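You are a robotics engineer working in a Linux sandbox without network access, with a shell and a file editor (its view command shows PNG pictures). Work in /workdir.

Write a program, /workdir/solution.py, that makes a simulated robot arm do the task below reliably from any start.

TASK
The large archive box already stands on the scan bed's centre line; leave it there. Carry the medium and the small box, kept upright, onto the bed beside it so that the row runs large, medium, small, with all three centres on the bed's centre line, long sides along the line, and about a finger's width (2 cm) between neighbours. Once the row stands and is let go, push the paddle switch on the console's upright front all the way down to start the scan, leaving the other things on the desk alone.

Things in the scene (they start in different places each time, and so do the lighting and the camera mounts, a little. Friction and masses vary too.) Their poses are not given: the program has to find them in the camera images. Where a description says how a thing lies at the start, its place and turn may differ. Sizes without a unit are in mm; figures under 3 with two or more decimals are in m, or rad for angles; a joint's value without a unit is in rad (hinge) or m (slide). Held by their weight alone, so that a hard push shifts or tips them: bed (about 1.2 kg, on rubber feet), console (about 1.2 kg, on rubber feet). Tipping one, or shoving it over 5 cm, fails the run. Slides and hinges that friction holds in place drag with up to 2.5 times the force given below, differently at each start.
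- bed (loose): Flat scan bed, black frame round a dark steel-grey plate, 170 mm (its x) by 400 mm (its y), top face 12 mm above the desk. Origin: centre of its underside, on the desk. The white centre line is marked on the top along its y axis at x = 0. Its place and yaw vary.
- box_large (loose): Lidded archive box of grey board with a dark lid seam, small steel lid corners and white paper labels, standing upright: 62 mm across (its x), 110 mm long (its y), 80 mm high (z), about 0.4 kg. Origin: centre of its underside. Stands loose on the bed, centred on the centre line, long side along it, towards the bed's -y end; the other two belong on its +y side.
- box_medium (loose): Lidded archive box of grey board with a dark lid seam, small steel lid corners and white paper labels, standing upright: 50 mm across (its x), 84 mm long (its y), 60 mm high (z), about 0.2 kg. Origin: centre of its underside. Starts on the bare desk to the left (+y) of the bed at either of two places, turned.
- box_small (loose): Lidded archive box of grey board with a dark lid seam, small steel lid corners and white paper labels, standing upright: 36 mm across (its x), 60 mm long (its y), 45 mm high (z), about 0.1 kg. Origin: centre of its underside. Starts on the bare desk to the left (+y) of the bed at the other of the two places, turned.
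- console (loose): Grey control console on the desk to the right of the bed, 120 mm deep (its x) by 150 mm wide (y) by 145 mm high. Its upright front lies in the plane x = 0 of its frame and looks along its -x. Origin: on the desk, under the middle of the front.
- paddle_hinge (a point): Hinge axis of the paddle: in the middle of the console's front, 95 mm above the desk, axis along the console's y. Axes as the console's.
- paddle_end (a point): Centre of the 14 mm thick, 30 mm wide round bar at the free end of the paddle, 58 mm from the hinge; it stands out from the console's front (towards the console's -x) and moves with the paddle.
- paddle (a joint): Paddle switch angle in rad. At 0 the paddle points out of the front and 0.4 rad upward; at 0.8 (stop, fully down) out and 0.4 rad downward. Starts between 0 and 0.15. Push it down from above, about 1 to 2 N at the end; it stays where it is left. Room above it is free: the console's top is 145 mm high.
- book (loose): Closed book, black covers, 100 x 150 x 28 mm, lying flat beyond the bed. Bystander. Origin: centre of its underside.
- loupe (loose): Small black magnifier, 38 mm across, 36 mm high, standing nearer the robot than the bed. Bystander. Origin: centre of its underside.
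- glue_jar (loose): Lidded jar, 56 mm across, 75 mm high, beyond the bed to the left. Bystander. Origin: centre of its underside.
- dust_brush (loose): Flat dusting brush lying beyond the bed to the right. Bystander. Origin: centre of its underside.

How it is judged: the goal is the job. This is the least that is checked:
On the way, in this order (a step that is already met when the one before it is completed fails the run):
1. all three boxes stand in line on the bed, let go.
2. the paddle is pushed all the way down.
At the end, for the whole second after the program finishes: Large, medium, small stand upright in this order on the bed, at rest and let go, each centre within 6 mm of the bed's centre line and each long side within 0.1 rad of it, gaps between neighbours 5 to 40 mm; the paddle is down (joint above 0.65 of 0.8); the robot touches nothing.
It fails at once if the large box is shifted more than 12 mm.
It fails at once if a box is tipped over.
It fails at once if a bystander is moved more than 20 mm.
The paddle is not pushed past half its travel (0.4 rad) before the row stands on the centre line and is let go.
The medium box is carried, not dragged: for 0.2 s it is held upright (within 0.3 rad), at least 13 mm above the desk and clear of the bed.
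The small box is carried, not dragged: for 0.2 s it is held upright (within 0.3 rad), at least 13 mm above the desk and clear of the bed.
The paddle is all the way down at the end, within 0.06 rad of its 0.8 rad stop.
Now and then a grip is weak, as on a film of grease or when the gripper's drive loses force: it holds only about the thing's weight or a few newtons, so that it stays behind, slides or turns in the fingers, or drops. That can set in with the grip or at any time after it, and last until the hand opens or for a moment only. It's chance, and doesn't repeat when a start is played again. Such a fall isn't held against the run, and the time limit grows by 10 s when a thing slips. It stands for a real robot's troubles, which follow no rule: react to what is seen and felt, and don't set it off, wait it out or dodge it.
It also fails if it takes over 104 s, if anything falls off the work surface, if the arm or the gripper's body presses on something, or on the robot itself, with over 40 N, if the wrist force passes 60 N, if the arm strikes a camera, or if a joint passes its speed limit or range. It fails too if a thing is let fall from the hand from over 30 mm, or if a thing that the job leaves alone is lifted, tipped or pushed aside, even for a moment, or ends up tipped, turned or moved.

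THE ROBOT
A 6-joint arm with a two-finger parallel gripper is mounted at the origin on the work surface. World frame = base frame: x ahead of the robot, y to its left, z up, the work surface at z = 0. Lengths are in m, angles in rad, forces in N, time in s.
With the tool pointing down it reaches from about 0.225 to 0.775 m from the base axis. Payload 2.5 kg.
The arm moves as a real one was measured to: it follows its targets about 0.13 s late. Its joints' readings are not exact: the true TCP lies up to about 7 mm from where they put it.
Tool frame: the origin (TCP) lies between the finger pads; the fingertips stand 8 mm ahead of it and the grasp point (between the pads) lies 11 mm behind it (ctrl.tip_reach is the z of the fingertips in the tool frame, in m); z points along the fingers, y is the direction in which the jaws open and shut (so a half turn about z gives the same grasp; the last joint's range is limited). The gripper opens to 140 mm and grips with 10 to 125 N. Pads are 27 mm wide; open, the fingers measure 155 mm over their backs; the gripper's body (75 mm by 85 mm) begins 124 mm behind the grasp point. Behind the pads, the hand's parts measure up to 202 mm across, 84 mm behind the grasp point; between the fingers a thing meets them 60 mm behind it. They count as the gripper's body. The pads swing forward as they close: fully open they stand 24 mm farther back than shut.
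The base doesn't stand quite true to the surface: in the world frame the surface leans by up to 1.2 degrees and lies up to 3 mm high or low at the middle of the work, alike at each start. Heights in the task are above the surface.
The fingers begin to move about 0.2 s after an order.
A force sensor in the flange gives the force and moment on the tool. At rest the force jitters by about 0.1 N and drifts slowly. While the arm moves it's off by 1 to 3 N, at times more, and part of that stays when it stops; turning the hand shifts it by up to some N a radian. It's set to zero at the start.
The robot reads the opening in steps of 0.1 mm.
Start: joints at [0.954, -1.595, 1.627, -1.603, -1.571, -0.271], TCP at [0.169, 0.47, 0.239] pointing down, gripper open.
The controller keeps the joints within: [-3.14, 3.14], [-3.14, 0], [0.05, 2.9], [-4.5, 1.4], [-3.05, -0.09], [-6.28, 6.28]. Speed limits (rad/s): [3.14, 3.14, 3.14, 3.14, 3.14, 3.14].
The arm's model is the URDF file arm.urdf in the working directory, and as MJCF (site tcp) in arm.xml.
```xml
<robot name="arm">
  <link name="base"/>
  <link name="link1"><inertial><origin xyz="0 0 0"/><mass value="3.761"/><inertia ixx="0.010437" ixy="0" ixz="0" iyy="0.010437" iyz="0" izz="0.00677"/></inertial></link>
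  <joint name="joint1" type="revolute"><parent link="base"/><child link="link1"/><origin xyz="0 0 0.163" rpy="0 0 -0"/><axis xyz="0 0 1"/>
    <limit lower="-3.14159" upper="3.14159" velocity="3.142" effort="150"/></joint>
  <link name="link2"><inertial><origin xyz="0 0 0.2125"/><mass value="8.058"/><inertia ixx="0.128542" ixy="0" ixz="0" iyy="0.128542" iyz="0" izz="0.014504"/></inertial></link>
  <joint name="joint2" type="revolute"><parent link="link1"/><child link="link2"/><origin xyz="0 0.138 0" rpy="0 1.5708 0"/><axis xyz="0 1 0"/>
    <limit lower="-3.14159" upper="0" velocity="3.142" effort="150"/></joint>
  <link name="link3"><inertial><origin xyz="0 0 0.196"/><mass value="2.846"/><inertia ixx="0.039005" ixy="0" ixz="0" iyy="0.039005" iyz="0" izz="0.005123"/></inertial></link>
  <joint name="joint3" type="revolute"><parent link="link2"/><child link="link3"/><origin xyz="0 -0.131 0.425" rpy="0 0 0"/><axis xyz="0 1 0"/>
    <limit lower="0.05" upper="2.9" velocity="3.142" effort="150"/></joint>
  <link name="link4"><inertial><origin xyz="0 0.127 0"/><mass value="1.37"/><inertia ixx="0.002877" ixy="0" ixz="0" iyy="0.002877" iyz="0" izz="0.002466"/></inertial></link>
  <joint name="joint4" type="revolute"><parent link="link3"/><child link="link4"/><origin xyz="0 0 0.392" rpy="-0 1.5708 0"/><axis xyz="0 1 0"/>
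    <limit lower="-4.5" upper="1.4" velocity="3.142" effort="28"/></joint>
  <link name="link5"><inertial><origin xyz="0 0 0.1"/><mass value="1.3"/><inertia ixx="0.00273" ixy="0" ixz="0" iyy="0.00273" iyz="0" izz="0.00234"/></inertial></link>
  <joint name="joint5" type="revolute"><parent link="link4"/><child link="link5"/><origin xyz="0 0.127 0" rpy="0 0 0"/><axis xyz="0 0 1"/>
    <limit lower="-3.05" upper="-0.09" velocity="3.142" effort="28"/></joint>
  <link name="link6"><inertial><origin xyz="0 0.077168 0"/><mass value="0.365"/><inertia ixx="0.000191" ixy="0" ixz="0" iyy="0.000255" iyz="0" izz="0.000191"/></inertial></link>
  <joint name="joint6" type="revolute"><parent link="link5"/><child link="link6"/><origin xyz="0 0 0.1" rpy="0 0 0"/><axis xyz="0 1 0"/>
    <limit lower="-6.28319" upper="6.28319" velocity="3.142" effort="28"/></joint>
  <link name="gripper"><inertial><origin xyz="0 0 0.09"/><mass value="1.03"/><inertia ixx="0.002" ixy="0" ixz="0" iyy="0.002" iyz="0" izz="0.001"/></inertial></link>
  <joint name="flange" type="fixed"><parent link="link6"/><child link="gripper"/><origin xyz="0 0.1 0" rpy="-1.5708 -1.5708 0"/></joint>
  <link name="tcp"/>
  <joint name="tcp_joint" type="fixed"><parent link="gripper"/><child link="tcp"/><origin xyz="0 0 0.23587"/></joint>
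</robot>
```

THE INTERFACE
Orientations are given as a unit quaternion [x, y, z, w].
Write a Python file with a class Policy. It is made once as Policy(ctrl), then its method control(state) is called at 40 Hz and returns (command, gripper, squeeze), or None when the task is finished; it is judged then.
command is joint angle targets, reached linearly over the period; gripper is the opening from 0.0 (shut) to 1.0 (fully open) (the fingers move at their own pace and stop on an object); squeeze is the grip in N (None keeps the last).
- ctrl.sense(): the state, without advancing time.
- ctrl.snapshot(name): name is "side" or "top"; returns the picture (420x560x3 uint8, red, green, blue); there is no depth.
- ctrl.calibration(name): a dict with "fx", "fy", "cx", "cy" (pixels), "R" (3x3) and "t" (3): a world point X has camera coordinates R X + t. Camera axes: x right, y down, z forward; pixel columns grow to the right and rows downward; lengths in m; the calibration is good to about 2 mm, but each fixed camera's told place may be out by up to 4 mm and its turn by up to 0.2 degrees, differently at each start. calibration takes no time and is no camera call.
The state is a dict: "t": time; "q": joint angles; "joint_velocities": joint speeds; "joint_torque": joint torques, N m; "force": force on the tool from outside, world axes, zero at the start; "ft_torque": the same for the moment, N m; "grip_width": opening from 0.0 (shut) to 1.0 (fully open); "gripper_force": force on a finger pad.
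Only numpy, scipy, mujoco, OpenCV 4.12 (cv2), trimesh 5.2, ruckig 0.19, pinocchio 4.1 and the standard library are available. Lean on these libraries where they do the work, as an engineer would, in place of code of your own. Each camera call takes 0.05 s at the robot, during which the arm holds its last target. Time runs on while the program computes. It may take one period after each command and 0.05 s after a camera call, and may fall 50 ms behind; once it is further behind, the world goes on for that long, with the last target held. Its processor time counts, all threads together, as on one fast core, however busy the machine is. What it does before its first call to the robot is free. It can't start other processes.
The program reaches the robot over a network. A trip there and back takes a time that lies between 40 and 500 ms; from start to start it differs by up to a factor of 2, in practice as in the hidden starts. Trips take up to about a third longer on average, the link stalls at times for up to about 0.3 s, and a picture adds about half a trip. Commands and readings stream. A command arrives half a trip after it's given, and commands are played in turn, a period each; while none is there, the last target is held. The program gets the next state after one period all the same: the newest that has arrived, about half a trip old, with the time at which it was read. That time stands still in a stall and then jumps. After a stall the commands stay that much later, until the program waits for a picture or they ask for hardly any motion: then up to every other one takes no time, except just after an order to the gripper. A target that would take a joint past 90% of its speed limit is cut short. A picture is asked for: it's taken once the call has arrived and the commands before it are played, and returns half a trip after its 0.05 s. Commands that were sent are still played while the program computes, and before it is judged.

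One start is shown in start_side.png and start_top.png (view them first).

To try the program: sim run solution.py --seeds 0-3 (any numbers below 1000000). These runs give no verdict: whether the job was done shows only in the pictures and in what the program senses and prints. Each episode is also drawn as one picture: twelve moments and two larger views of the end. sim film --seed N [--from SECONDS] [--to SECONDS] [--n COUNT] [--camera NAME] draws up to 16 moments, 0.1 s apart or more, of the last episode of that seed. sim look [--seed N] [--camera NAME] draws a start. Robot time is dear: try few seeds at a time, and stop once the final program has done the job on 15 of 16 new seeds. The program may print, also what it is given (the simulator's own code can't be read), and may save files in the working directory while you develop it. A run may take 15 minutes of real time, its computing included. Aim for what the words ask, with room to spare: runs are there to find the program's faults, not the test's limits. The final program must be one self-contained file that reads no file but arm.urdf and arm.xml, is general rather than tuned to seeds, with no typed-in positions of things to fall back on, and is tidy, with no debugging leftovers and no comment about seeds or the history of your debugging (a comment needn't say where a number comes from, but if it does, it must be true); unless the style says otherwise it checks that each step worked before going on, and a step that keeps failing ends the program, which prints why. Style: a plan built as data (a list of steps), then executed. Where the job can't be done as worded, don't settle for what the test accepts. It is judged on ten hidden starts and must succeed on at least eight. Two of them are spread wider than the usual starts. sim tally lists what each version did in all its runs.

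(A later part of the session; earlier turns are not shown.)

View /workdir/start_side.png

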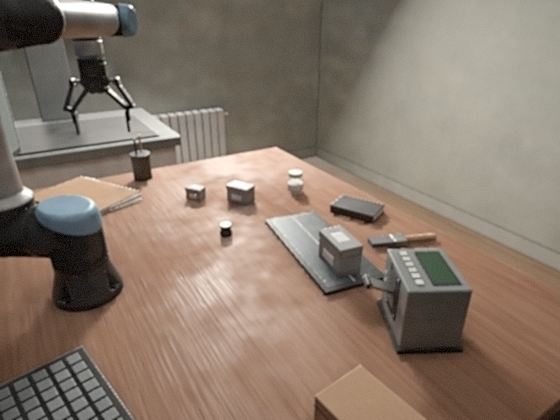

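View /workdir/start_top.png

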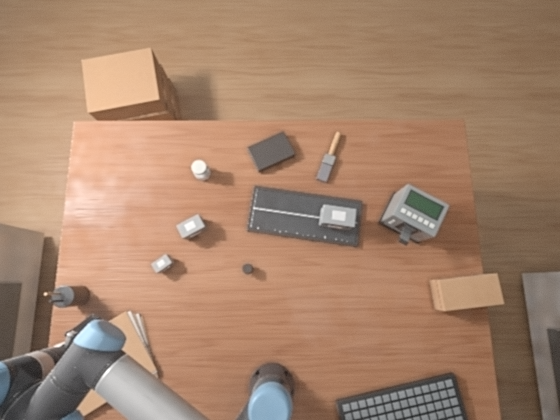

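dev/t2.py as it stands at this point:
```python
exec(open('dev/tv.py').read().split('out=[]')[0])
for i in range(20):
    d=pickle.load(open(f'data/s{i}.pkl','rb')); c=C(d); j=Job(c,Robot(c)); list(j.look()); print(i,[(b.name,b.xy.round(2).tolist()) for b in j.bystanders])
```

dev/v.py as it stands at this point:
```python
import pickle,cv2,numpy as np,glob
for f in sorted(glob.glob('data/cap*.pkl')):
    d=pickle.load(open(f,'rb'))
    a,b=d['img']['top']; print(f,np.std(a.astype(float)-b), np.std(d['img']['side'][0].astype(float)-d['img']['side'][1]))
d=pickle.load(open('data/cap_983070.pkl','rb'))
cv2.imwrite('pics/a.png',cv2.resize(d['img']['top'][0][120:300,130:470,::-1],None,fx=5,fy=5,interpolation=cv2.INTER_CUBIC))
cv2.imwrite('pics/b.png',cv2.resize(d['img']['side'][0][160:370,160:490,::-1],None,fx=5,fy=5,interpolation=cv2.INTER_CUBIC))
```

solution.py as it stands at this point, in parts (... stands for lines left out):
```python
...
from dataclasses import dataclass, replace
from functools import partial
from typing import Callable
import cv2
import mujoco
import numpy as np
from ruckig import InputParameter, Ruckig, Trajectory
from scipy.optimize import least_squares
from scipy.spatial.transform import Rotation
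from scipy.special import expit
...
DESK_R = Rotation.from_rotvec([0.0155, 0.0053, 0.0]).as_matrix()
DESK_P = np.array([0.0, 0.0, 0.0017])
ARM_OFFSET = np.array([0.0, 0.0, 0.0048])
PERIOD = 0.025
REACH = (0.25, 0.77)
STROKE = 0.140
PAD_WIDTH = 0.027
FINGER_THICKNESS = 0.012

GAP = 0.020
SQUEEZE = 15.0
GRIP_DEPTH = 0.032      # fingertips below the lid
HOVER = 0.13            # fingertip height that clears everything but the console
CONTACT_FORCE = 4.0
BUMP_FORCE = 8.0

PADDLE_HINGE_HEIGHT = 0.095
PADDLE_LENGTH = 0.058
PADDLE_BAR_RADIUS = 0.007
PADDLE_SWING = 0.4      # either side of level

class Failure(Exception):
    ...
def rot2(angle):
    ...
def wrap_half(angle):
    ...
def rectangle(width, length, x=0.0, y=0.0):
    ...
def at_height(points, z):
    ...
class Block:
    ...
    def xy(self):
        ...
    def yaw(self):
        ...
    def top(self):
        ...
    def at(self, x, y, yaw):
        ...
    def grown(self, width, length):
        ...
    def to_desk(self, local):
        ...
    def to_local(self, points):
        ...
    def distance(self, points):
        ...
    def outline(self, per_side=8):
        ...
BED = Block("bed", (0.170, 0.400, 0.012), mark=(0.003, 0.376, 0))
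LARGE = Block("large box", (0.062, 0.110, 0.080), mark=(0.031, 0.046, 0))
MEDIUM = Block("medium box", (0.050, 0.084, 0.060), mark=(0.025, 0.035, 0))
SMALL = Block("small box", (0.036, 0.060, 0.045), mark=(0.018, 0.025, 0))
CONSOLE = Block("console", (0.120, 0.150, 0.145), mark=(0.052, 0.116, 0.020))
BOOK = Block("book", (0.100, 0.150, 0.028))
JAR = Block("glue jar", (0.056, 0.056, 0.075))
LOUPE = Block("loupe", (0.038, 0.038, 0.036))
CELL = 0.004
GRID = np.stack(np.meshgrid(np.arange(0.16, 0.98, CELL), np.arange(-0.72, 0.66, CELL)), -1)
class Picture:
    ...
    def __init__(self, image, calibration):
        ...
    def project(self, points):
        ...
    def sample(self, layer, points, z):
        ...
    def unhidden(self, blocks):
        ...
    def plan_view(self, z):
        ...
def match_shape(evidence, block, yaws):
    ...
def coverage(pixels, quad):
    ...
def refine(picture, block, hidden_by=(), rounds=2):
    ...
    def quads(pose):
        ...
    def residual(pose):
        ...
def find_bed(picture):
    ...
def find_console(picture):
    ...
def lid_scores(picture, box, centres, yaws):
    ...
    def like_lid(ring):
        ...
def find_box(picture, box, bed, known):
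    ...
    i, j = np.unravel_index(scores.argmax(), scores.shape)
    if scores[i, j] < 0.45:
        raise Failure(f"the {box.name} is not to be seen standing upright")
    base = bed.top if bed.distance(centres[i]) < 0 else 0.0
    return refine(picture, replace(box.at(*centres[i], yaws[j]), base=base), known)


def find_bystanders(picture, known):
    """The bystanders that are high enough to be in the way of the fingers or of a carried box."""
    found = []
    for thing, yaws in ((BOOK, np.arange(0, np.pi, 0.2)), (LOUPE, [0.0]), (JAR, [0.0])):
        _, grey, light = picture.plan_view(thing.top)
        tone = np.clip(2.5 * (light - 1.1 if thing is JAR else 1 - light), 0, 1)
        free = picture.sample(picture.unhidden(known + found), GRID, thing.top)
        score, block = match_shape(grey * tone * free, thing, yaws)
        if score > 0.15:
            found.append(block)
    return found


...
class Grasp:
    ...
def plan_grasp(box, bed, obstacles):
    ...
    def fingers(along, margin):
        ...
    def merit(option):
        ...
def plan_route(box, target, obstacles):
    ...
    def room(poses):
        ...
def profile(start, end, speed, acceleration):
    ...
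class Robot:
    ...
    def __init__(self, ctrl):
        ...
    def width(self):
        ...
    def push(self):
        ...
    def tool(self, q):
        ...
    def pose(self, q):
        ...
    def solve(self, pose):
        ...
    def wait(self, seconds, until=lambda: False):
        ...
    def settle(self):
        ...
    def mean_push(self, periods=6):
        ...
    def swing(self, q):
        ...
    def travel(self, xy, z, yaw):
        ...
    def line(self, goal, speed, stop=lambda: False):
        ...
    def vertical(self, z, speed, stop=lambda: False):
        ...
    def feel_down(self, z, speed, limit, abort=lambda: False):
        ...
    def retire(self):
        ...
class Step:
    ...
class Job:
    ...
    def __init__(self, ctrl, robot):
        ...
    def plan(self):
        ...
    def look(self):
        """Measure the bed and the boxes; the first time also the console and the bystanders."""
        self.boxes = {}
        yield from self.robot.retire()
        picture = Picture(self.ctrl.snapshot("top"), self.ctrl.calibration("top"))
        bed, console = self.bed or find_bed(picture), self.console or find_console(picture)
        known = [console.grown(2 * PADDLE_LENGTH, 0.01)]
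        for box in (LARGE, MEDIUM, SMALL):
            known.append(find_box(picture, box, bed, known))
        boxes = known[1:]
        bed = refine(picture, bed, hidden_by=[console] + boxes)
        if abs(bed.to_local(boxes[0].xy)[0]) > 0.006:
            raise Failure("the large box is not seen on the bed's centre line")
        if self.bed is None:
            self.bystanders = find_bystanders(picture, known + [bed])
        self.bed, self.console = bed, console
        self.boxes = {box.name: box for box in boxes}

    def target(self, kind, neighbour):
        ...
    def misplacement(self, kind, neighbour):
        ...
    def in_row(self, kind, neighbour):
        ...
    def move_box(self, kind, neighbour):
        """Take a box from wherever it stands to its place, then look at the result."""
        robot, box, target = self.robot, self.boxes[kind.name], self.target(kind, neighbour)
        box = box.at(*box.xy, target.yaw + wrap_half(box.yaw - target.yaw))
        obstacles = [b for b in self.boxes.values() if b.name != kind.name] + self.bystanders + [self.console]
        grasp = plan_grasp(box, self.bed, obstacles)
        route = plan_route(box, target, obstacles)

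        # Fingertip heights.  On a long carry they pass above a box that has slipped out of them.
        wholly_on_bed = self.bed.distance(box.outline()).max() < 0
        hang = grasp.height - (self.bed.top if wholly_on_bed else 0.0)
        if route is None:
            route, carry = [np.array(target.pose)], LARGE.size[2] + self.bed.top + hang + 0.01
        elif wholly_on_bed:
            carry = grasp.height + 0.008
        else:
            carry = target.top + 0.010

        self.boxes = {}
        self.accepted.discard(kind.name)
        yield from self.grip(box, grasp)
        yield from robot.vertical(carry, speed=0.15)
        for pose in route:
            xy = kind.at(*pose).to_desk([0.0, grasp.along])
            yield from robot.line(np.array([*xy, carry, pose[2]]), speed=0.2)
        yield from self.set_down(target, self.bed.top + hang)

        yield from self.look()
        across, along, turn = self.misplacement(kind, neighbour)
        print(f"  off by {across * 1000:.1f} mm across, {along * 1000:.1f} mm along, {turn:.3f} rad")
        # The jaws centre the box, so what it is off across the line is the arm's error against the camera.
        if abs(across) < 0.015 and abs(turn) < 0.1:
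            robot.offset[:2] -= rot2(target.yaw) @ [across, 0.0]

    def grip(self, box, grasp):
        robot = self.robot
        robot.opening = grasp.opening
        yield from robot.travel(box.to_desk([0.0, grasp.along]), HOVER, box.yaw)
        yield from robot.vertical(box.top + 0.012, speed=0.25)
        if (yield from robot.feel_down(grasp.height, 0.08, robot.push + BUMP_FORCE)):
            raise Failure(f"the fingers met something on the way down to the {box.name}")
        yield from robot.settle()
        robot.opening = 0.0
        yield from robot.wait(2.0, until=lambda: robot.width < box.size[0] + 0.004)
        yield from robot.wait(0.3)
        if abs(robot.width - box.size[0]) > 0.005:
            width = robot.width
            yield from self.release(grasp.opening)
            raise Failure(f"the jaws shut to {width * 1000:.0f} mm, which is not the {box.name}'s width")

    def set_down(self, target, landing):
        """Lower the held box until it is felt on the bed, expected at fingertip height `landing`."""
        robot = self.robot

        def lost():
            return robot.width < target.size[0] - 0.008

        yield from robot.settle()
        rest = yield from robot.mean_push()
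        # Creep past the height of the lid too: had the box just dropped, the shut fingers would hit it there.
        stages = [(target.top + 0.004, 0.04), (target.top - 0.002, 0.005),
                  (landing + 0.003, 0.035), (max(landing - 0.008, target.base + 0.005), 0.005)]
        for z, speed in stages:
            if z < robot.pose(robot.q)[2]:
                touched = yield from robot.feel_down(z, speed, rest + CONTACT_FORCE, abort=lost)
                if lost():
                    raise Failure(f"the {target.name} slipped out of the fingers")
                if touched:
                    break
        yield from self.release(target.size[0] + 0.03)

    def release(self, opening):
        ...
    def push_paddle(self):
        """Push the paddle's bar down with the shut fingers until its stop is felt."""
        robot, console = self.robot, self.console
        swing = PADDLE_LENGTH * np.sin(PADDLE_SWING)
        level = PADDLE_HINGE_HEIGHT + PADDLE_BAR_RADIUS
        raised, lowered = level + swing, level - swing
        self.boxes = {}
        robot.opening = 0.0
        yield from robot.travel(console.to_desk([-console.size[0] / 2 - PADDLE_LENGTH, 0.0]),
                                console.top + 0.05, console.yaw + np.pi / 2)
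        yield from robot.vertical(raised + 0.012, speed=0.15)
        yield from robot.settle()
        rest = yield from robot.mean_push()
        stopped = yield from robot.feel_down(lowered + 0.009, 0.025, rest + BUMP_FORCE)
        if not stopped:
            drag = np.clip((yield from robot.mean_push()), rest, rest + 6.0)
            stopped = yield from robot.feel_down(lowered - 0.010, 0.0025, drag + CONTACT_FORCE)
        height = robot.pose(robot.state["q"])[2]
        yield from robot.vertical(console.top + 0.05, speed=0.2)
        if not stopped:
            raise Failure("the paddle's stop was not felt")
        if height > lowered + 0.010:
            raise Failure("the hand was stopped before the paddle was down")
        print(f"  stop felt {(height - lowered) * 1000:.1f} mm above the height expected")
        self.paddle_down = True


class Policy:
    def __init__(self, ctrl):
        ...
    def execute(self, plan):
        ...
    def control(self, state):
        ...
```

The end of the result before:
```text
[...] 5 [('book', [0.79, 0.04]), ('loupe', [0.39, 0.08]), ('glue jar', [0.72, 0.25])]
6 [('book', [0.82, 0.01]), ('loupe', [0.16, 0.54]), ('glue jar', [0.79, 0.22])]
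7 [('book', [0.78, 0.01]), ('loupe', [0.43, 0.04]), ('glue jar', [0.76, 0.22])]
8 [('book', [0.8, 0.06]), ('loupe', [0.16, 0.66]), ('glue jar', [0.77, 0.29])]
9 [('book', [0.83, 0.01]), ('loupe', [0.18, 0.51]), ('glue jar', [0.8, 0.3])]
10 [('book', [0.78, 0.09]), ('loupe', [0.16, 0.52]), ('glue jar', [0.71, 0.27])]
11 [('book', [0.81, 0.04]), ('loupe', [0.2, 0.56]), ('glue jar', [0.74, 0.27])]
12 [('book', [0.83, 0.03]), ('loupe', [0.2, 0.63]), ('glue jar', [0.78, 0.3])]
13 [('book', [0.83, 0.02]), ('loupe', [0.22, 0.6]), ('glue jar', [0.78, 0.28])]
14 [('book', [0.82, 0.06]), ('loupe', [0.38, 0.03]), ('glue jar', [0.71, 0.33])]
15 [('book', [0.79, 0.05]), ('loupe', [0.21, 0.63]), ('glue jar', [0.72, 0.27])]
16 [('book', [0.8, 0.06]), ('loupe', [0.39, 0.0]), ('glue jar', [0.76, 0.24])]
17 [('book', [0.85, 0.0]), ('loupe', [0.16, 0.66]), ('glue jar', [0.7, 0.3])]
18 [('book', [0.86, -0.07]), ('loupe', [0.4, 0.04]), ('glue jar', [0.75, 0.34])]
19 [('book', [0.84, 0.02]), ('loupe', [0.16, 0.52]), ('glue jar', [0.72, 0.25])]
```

```bash
cd /workdir; python - <<'E'
s=open('solution.py').read()
s=s.replace('''def find_bystanders(picture, known):''','''def find_bystanders(picture, bed, known):''')
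s=s.replace('''        tone = np.clip(2.5 * (light - 1.1 if thing is JAR else 1 - light), 0, 1)
        free = picture.sample(picture.unhidden(known + found), GRID, thing.top)
''','''        if thing is JAR:
            tone = np.clip(2.5 * (light - 1.1), 0, 1)
        else:   # black, and before or beyond the bed
            tone = np.clip(2.5 * (1 - light), 0, 1) * (np.abs(bed.to_local(GRID)[..., 1]) < 0.28)
        free = picture.sample(picture.unhidden([bed] + known + found), GRID, thing.top)
''')
s=s.replace("find_bystanders(picture, known + [bed])","find_bystanders(picture, bed, known)")
open('solution.py','w').write(s)
E
OMP_NUM_THREADS=1 python dev/t2.py | grep -o "loupe[^)]*" | tr '\n' ' '; cat solution.py dev/tail.py > dev/logged.py; sim run dev/logged.py --seeds 0-1
```

```text
loupe', [0.36, 0.1] loupe', [0.41, 0.0] loupe', [0.44, 0.0] loupe', [0.3, -0.08] loupe', [0.43, 0.02] loupe', [0.39, 0.08] loupe', [0.3, 0.2] loupe', [0.43, 0.04] loupe', [0.43, 0.01] loupe', [0.36, 0.01] loupe', [0.4, 0.04] loupe', [0.37, 0.05] loupe', [0.43, 0.08] loupe', [0.36, 0.02] loupe', [0.38, 0.03] loupe', [0.38, 0.0] loupe', [0.39, 0.0] loupe', [0.4, -0.03] loupe', [0.4, 0.04] loupe', [0.42, 0.02] seed 0: ran (46.0 s, 1.84 s of it while the program computed)
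  peaks (forces smoothed over 0.04 s; joint_speed as a share of its limit): {'wrist_N': 33.61, 'joint_speed': 0.51}
  printed:
    key 983070
      0.0 s: look at the desk
      0.2 s: stand the medium box beside the large one
      off by 1.6 mm across, 2.3 mm along, -0.001 rad
     15.9 s: stand the small box beside the medium one
      off by -0.1 mm across, 2.5 mm along, 0.016 rad
     30.4 s: push the paddle down
      stop felt 0.3 mm above the height expected
     41.8 s: look at the desk
    Done: the row stands and the paddle is down.
seed 1: ran (55.13 s, 1.4 s of it while the program computed)
  peaks (forces smoothed over 0.04 s; joint_speed as a share of its limit): {'wrist_N': 26.95, 'joint_speed': 0.51}
  printed:
    key 5164
      0.0 s: look at the desk
      0.2 s: stand the medium box beside the large one
      off by -5.0 mm across, 0.3 mm along, 0.020 rad
     16.4 s: stand the medium box beside the large one
      off by 0.8 mm across, -0.6 mm along, 0.013 rad
     25.5 s: stand the small box beside the medium one
      off by -0.9 mm across, 2.3 mm along, 0.002 rad
     40.0 s: push the paddle down
      stop felt 0.4 mm above the height expected
     51.1 s: look at the desk
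    Done: the row stands and the paddle is down.
seed 0 drawn, picture: /workdir/pics/film_28_0.png
seed 1 drawn, picture: /workdir/pics/film_28_1.png
2 run
```

View /workdir/pics/film_28_1.png

```bash
cd /workdir; cat > dev/plot.py <<'E'
import sys,pickle,numpy as np,cv2
ims=[]
for k in sys.argv[1:]:
    L=pickle.load(open(f'data/run_{k}.pk','rb'))['log']; W=1800; im=np.full((520,W,3),255,np.uint8); T=L[-1,0]
    def pl(v,lo,hi,y0,h,c): cv2.polylines(im,[np.c_[L[:,0]/T*W,y0+h-np.clip((v-lo)/(hi-lo),0,1)*h].astype(np.int32)],False,c,1,cv2.LINE_AA)
    for t in range(0,int(T),2): cv2.line(im,(int(t/T*W),0),(int(t/T*W),520),(230,230,230)); cv2.putText(im,str(t),(int(t/T*W),12),0,.4,(0,0,0))
    for f in range(-5,35,5): pl(L[:,0]*0+f,-5,35,240,280,(200,200,200))
    pl(L[:,7],0,.25,0,240,(255,0,0)); pl(L[:,12],0,140,0,240,(0,150,0)); pl(L[:,11],-5,35,240,280,(0,0,255)); pl(L[:,13],-5,35,240,280,(0,150,150)); pl(np.hypot(L[:,9],L[:,10]),-5,35,240,280,(200,0,200))
    ims.append(im)
cv2.imwrite('pics/b.png',np.vstack(ims))
E
python dev/plot.py 983070 5164
```

View /workdir/pics/b.png

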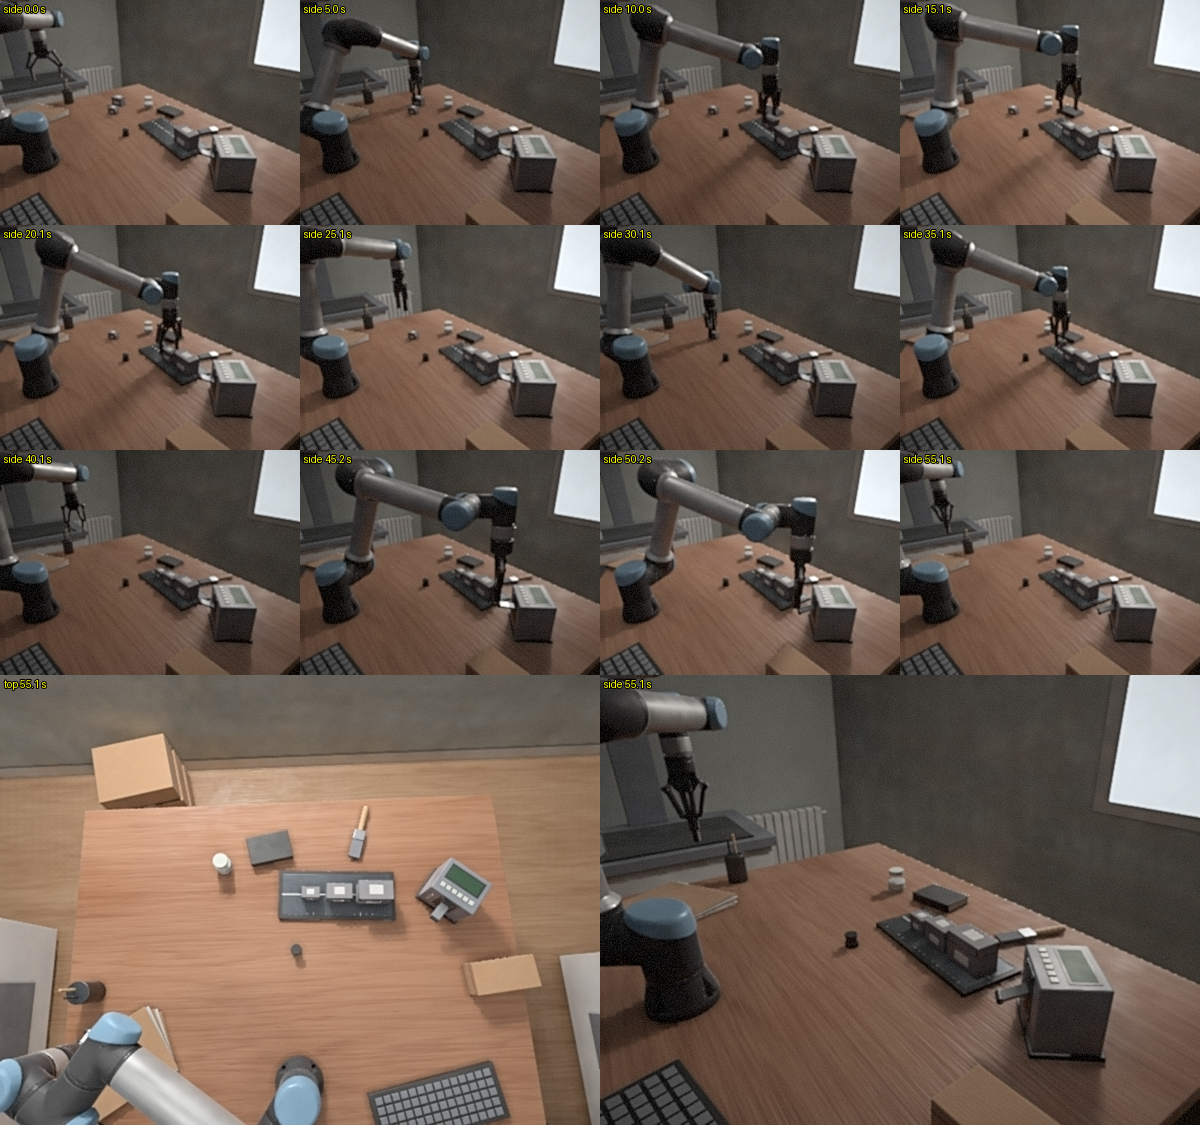

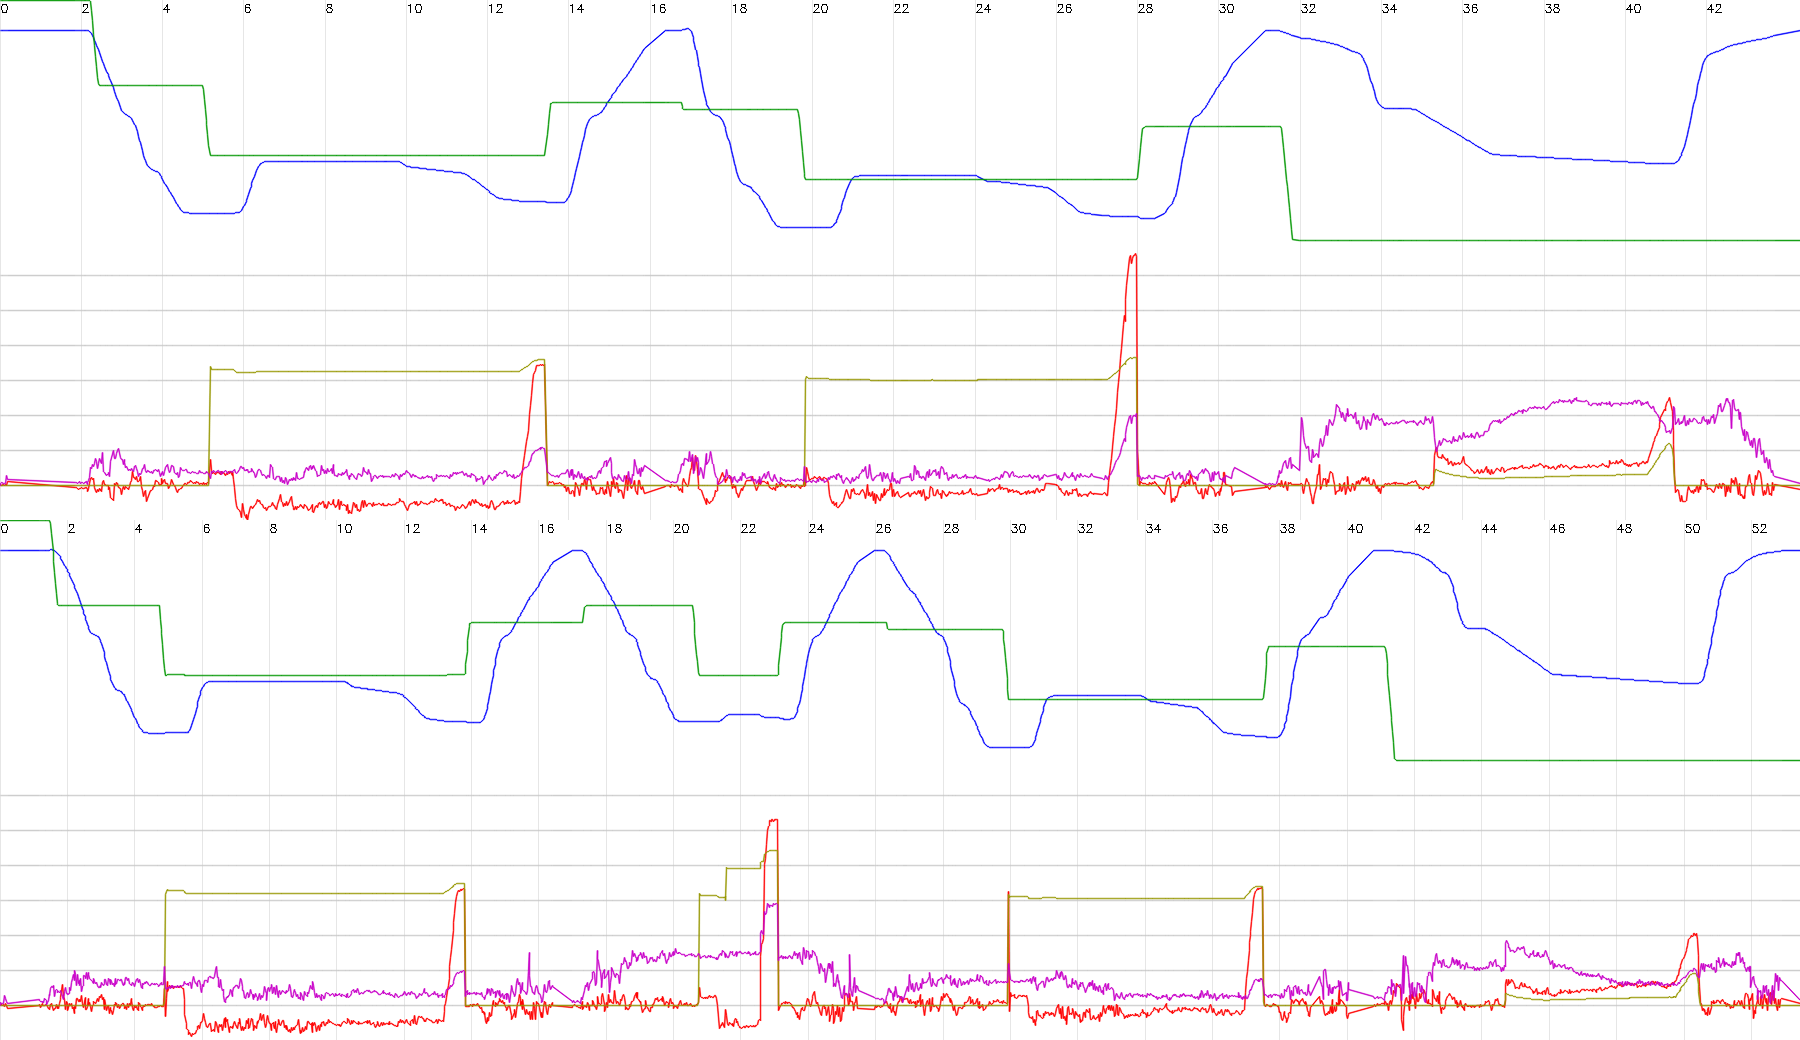

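```bash
cd /workdir; python - <<'E'
import pickle,numpy as np
np.set_printoptions(suppress=True,linewidth=200,precision=1)
L=pickle.load(open('data/run_5164.pk','rb'))['log']
for a,b,s in((20.6,23.2,2),(29.8,30.1,1),(49.3,50.6,3)):
    for l in L[(L[:,0]>a)&(L[:,0]<b)][::s]: print('%.2f'%l[0],np.r_[l[3]*1e3,l[7]*1e3,l[9:14]])
    print()
E
python - <<'E'
s=open('solution.py').read().replace("SQUEEZE = 15.0","SQUEEZE = 10.0")
s=s.replace("        yield from self.release(target.size[0] + 0.03)\n","""        z0=robot.pose(robot.q)[2]
        yield from robot.vertical(z0-0.007,0.004,stop=lambda: robot.push>42)
        print('  extra press',robot.push,(z0-robot.pose(robot.q)[2])*1e3)
        yield from self.release(target.size[0] + 0.03)
""")
open('dev/press.py','w').write(s+open('dev/tail.py').read())
E
sim run dev/press.py --seeds 2-3
```

```text
20.61 [40.  40.  -4.9  5.2 -0.2 80.1  0. ]
20.66 [40.  40.  -4.9  4.8 -0.1 67.6  0. ]
20.70 [40.  40.  -4.8  5.2  0.  57.2  0. ]
20.76 [40.  40.2 -4.8  5.3  2.5 49.5 15.9]
20.81 [40.  40.1 -4.6  5.   1.2 49.5 15.7]
20.85 [40.  40.1 -4.7  5.2  1.1 49.5 15.7]
20.92 [40.  40.1 -4.8  5.2  1.  49.5 15.7]
20.95 [40.  40.1 -4.7  4.9  1.  49.5 15.7]
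20.99 [40.  40.1 -4.5  5.1  0.9 49.5 15.7]
21.06 [40.1 40.1 -4.7  5.2  1.3 49.5 15.7]
21.11 [41.1 40.1 -4.7  4.9  1.1 49.5 15.7]
21.16 [43.  40.1 -4.6  5.   1.1 49.5 15.7]
21.21 [45.3 40.1 -4.6  5.1  1.4 49.5 15.7]
21.27 [47.2 40.1 -4.2  4.9  0.9 49.5 15.7]
21.27 [47.9 40.1 -4.4  5.2  1.  49.5 15.7]
21.36 [48.  40.3 -5.2  4.9 -3.3 49.5 15.3]
21.42 [48.  41.3 -4.8  5.3 -2.8 49.5 15.3]
21.43 [48.  41.8 -4.9  5.  -2.9 49.5 15.3]
21.51 [48.  44.5 -5.1  5.4 -3.2 49.5 15.4]
21.55 [48.  45.8 -4.5  5.8 -0.7 49.5 15. ]
21.60 [48.  46.9 -4.9  4.7 -2.6 49.3 19.5]
21.67 [48.  47.4 -5.2  5.  -2.5 49.3 19.5]
21.72 [48.  47.6 -5.4  5.2 -2.8 49.3 19.5]
21.76 [48.  47.7 -4.8  5.4 -2.6 49.3 19.5]
21.81 [48.  47.7 -4.7  5.4 -2.3 49.3 19.5]
21.86 [48.  47.7 -5.1  5.7 -2.1 49.3 19.5]
21.90 [48.  47.7 -5.4  5.2 -2.3 49.3 19.5]
21.96 [48.  47.7 -5.6  5.1 -3.1 49.3 19.5]
21.98 [48.  47.7 -5.7  5.1 -3.2 49.3 19.5]
22.07 [48.  47.7 -5.1  5.2 -3.  49.3 19.5]
22.12 [48.  47.7 -5.4  5.2 -3.2 49.3 19.5]
22.17 [48.  47.7 -5.3  5.1 -3.  49.3 19.5]
22.22 [47.9 47.7 -5.5  5.2 -3.  49.3 19.5]
22.25 [47.  47.7 -5.3  5.2 -3.1 49.3 19.5]
22.32 [45.4 47.7 -5.3  4.9 -3.1 49.3 19.5]
22.36 [43.8 47.7 -5.3  5.1 -2.9 49.3 19.5]
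22.42 [43.1 47.7 -5.5  5.2 -3.  49.3 19.5]
22.46 [43.  47.7 -5.3  4.8 -3.  49.3 19.5]
22.52 [42.9 47.3 -5.4  4.8 -2.2 49.3 19.5]
22.57 [42.6 46.5 -5.1  5.6 -2.2 49.3 19.5]
22.61 [42.6 45.8 -6.7  8.2  8.7 49.3 20.4]
22.66 [42.6 45.1 -5.7  8.4  9.5 49.3 20.5]
22.71 [42.6 44.8 -9.2  9.5 20.1 49.3 21.6]
22.76 [42.6 44.7 -9.5  9.2 22.9 49.3 21.8]
22.82 [ 42.6  44.7 -10.7   9.5  25.4  49.3  22. ]
22.86 [ 42.6  44.7 -10.1   9.9  26.4  49.3  22. ]
22.92 [ 42.6  44.7 -10.2   9.8  26.4  49.3  22.1]
22.96 [ 42.6  44.7 -10.6   9.9  26.3  49.3  22.1]
22.98 [ 42.6  44.6 -10.5   9.8  26.4  49.3  22.1]
23.07 [ 42.6  44.6 -10.4  10.2  26.5  49.3  22.1]
23.10 [42.6 44.6 -4.6  4.4  4.4 50.1  1.6]
23.17 [42.6 43.2 -4.6  5.  -0.1 65.4  0. ]

29.81 [13.  13.   1.5  2.9  0.5 70.1  0. ]
29.82 [13.  13.   1.7  2.7  0.4 66.1  0. ]
29.85 [13.  13.   1.8  2.9  0.4 59.9  0. ]
29.88 [13.  13.   1.6  2.8  0.2 53.7  0. ]
29.90 [13.  13.   1.6  3.   0.4 47.4  0. ]
29.93 [13.  13.   1.4  2.8  0.6 41.2  0. ]
29.95 [13.  13.   2.6  5.3 16.2 35.5 15.8]
29.98 [13.  13.1  2.4  3.9 -0.9 35.5 15.3]
30.01 [13.  13.1  1.9  3.1  1.8 35.5 15.5]
30.03 [13.  13.1  1.8  3.   1.2 35.5 15.5]
30.06 [13.  13.1  1.9  2.9  1.4 35.5 15.5]
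30.08 [13.  13.1  1.6  2.9  1.3 35.5 15.5]

49.31 [80.2 81.4 -2.8 -0.   2.8 -0.   1.1]
49.38 [80.  81.2 -2.8  0.   2.7 -0.   1.1]
49.46 [79.8 81.1 -2.9 -0.4  2.6 -0.   1.1]
49.54 [79.7 80.8 -2.8 -0.6  2.6 -0.   1.1]
49.60 [79.5 80.7 -2.9 -0.1  2.9 -0.   1.1]
49.69 [79.3 80.5 -2.8 -0.3  3.  -0.   1.1]
49.74 [79.1 80.4 -2.8 -0.9  3.3 -0.   1.1]
49.83 [78.9 80.2 -3.2 -0.4  4.2 -0.   1.8]
49.88 [78.7 80.1 -3.3 -0.2  5.2 -0.   2.1]
49.98 [78.7 80.  -3.9  0.2  6.6 -0.   2.8]
50.06 [78.7 79.9 -4.2  0.5  7.9 -0.   3.4]
50.14 [78.8 79.8 -4.5  1.   9.3 -0.   4. ]
50.22 [80.7 79.7 -4.7  1.2  9.9 -0.   4.4]
50.29 [86.7 79.7 -5.1  1.5 10.2 -0.   4.5]
50.37 [97.2 79.7 -4.6  1.3 10.2 -0.   4.4]
50.44 [111.2  80.1  -4.   -0.    4.9  -0.    1.9]
50.51 [126.2  81.5  -5.7   1.2   0.1  -0.    0. ]
50.59 [141.2  87.6  -4.6   1.1  -0.9  -0.    0. ]

seed 2: ran (58.82 s, 1.83 s of it while the program computed)
  peaks (forces smoothed over 0.04 s; joint_speed as a share of its limit): {'wrist_N': 39.09, 'joint_speed': 0.51}
  printed:
    key 31699
      0.0 s: look at the desk
      0.2 s: stand the medium box beside the large one
      extra press 18.674954773079744 6.99999992067659
      off by 3.7 mm across, 2.1 mm along, -0.016 rad
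     16.2 s: stand the medium box beside the large one
      extra press 28.281120335543626 6.9999999197431215
      off by 0.1 mm across, -0.2 mm along, -0.010 rad
     27.9 s: stand the small box beside the medium one
      extra press 34.560576249136595 6.999999927370912
      off by 0.3 mm across, 0.2 mm along, 0.030 rad
     43.7 s: push the paddle down
      stop felt -0.4 mm above the height expected
     54.8 s: look at the desk
    Done: the row stands and the paddle is down.
seed 3: ran (49.23 s, 1.37 s of it while the program computed)
  peaks (forces smoothed over 0.04 s; joint_speed as a share of its limit): {'wrist_N': 40.88, 'joint_speed': 0.51}
  printed:
    key 984608
      0.0 s: look at the desk
      0.2 s: stand the medium box beside the large one
      extra press 34.986866867970406 6.999999872894798
      off by 1.0 mm across, 1.0 mm along, -0.014 rad
     18.1 s: stand the small box beside the medium one
      extra press 35.384524295685 6.999999870622039
      off by -0.1 mm across, -3.9 mm along, -0.007 rad
     34.0 s: push the paddle down
      stop felt 0.1 mm above the height expected
     45.1 s: look at the desk
    Done: the row stands and the paddle is down.
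seed 2 drawn, picture: /workdir/pics/film_30_2.png
seed 3 drawn, picture: /workdir/pics/film_30_3.png
2 run
```

```bash
cd /workdir; python dev/plot.py 31699 984608
```

View /workdir/pics/b.png

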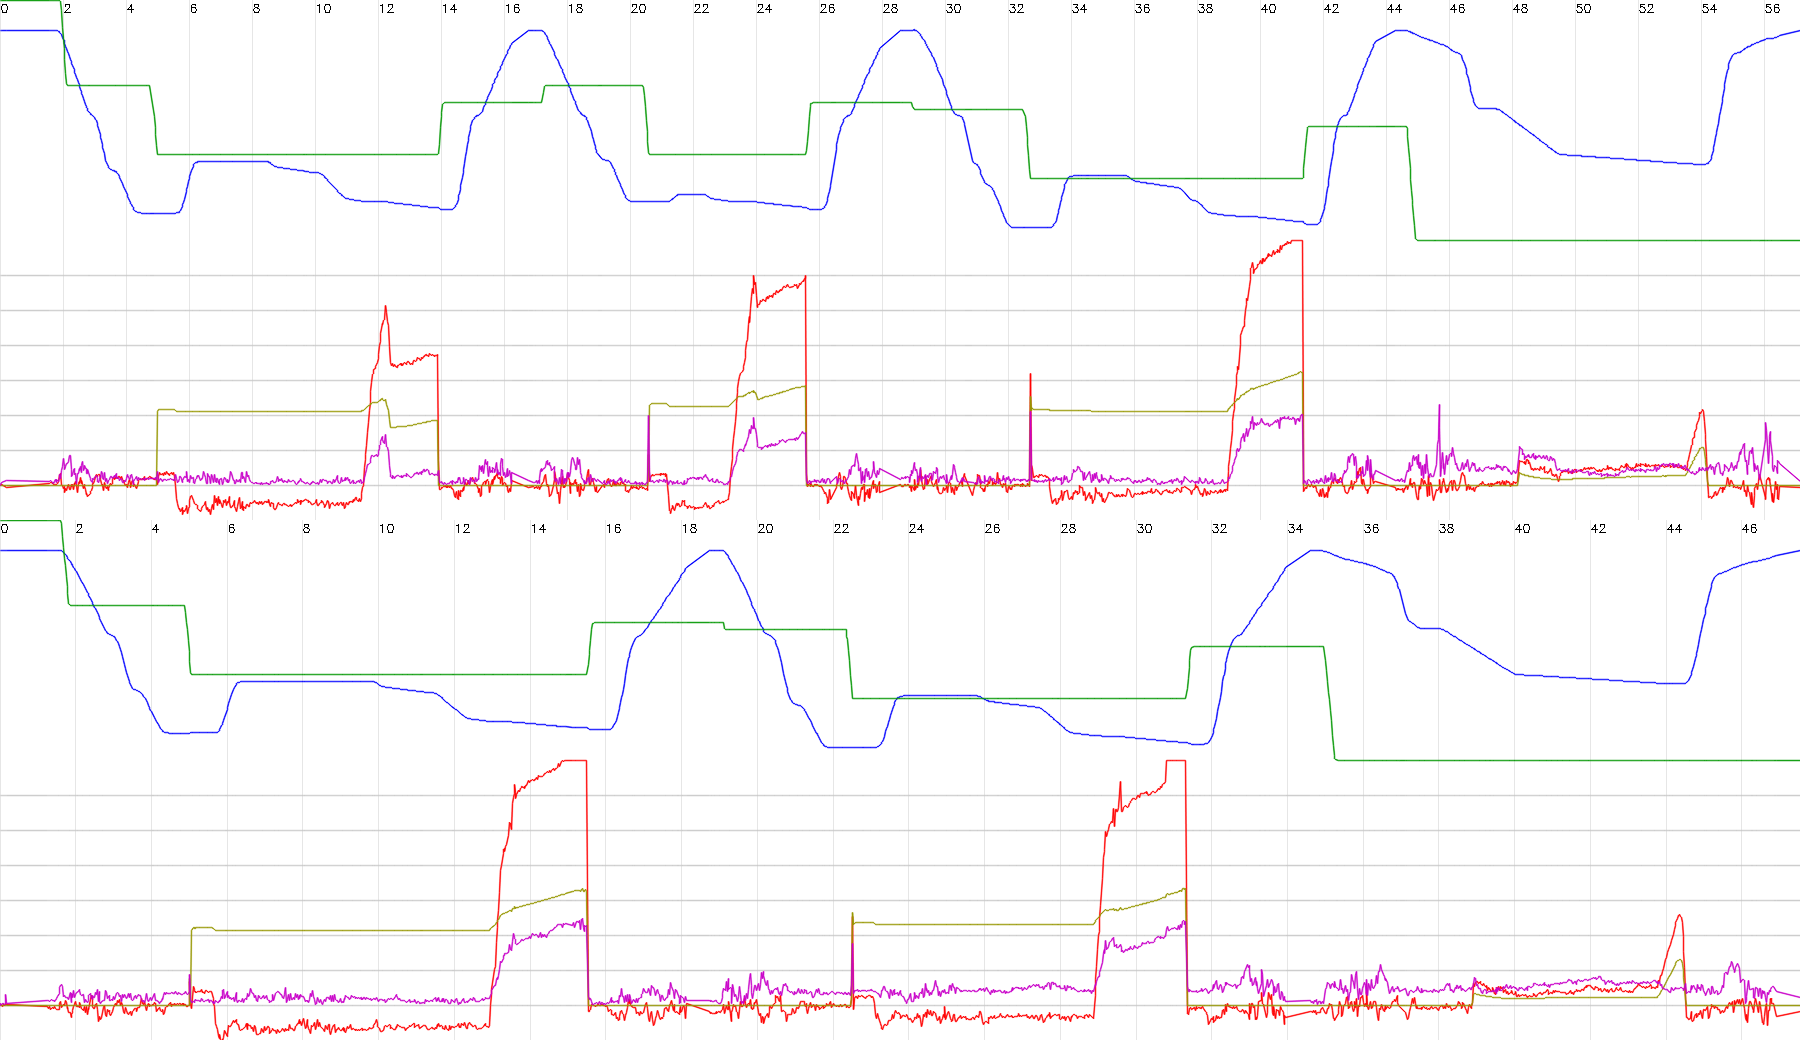

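```bash
cd /workdir; python - <<'E'
s=open('solution.py').read()
def rep(a,b):
    global s
    assert s.count(a)==1,a
    s=s.replace(a,b)
rep("SQUEEZE = 15.0","SQUEEZE = 10.0          # light, so that a box that lands early slides in the fingers")
rep("BUMP_FORCE = 8.0","BUMP_FORCE = 9.0")
rep("CONTACT_FORCE = 4.0","CONTACT_FORCE = 3.5")
rep("""        yield from robot.vertical(carry, speed=0.15)
        for pose in route:
            xy = kind.at(*pose).to_desk([0.0, grasp.along])
            yield from robot.line(np.array([*xy, carry, pose[2]]), speed=0.2)
""","""        for pose in [box.pose] + route:
            xy = kind.at(*pose).to_desk([0.0, grasp.along])
            yield from robot.line(np.array([*xy, carry, pose[2]]), speed=0.15, stop=partial(self.lost, kind))
            self.check_held(kind)
""")
rep("""        robot = self.robot

        def lost():
            return robot.width < target.size[0] - 0.008

        yield from robot.settle()
""","""        robot = self.robot
        yield from robot.settle()
""")
rep("""    def set_down(self, target, landing):""","""    def lost(self, box):
        return self.robot.width < box.size[0] - 0.008

    def check_held(self, box):
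        if self.lost(box):
            raise Failure(f"the {box.name} slipped out of the fingers")

    def set_down(self, target, landing):""")
rep("""        stages = [(target.top + 0.004, 0.04), (target.top - 0.002, 0.005),
                  (landing + 0.003, 0.035), (max(landing - 0.008, target.base + 0.005), 0.005)]""",
"""        stages = [(target.top + 0.004, 0.03), (target.top - 0.002, 0.004),
                  (landing + 0.003, 0.018), (max(landing - 0.015, target.base + 0.005), 0.003)]""")
rep("""abort=lost)
                if lost():
                    raise Failure(f"the {target.name} slipped out of the fingers")
""","""partial(self.lost, target))
                self.check_held(target)
""")
rep("feel_down(lowered + 0.009, 0.025,","feel_down(lowered + 0.007, 0.025,")
rep("feel_down(lowered - 0.010, 0.0025,","feel_down(lowered - 0.010, 0.0015,")
rep("height > lowered + 0.010","height > lowered + 0.007")
open('solution.py','w').write(s)
E
cat > dev/edge_tail.py <<'E'

_mv=Job.move_box; _tg=Job.target
def _move(self,kind,nb):
    seen=self.__dict__.setdefault('seen',set())
    if kind.name not in seen:
        seen.add(kind.name); odd=int(self.ctrl.calibration('top')['t'][0]*1e6%1e6)%4==0
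        spot={(MEDIUM.name,0):(-0.093,0.16,0.1),(SMALL.name,0):(0.0,0.207,0.2),(MEDIUM.name,1):(0.01,0.212,-0.3),(SMALL.name,1):(-0.092,0.15,0.0)}[kind.name,int(odd)]
        self.target=lambda k,n: replace(k.at(*self.bed.to_desk(spot[:2]),self.bed.yaw+spot[2]),base=self.bed.top)
        off=self.robot.offset.copy(); print('  EDGE',spot)
        try: yield from _mv(self,kind,nb)
        finally: del self.target; self.robot.offset=off
    else: yield from _mv(self,kind,nb)
Job.move_box=_move
E
cat solution.py dev/edge_tail.py dev/tail.py > dev/edge.py; sim run dev/edge.py --seeds 4-5
```

```text
seed 4: ran (61.33 s, 2.87 s of it while the program computed)
  peaks (forces smoothed over 0.04 s; joint_speed as a share of its limit): {'wrist_N': 16.94, 'joint_speed': 0.51}
  printed:
    key 935932
      0.0 s: look at the desk
      0.1 s: stand the medium box beside the large one
      EDGE (0.01, 0.212, -0.3)
      the medium box slipped out of the fingers
      6.5 s: look at the desk
      8.3 s: stand the medium box beside the large one
      off by -5.0 mm across, 3.7 mm along, -0.003 rad
     24.7 s: stand the medium box beside the large one
      off by -0.2 mm across, 0.1 mm along, 0.001 rad
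     35.9 s: stand the small box beside the medium one
      EDGE (-0.092, 0.15, 0.0)
      the small box is not to be seen standing upright
     52.4 s: look at the desk
      the small box is not to be seen standing upright
     53.5 s: look at the desk
      the small box is not to be seen standing upright
     54.3 s: look at the desk
      the small box is not to be seen standing upright
     55.4 s: look at the desk
      the small box is not to be seen standing upright
     56.5 s: look at the desk
      the small box is not to be seen standing upright
     57.5 s: look at the desk
      the small box is not to be seen standing upright
    Giving up: could not look at the desk: the small box is not to be seen standing upright.
seed 5: ran (95.86 s, 2.62 s of it while the program computed)
  peaks (forces smoothed over 0.04 s; joint_speed as a share of its limit): {'wrist_N': 15.96, 'joint_speed': 0.51}
  printed:
    key 979326
      0.0 s: look at the desk
      0.1 s: stand the medium box beside the large one
      EDGE (-0.093, 0.16, 0.1)
      the medium box slipped out of the fingers
      6.9 s: look at the desk
      8.4 s: stand the medium box beside the large one
      off by -2.6 mm across, 4.2 mm along, 0.006 rad
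     25.9 s: stand the medium box beside the large one
      off by -0.0 mm across, 0.6 mm along, -0.002 rad
     37.0 s: stand the small box beside the medium one
      EDGE (0.0, 0.207, 0.2)
      off by 4.4 mm across, 31.3 mm along, 0.003 rad
     52.4 s: stand the small box beside the medium one
      off by 0.0 mm across, -7.1 mm along, -0.000 rad
     67.9 s: stand the small box beside the medium one
      off by -0.0 mm across, -1.4 mm along, 0.016 rad
     79.1 s: push the paddle down
      stop felt 0.2 mm above the height expected
     91.5 s: look at the desk
    Done: the row stands and the paddle is down.
seed 4 drawn, picture: /workdir/pics/film_32_4.png
seed 5 drawn, picture: /workdir/pics/film_32_5.png
2 run
```

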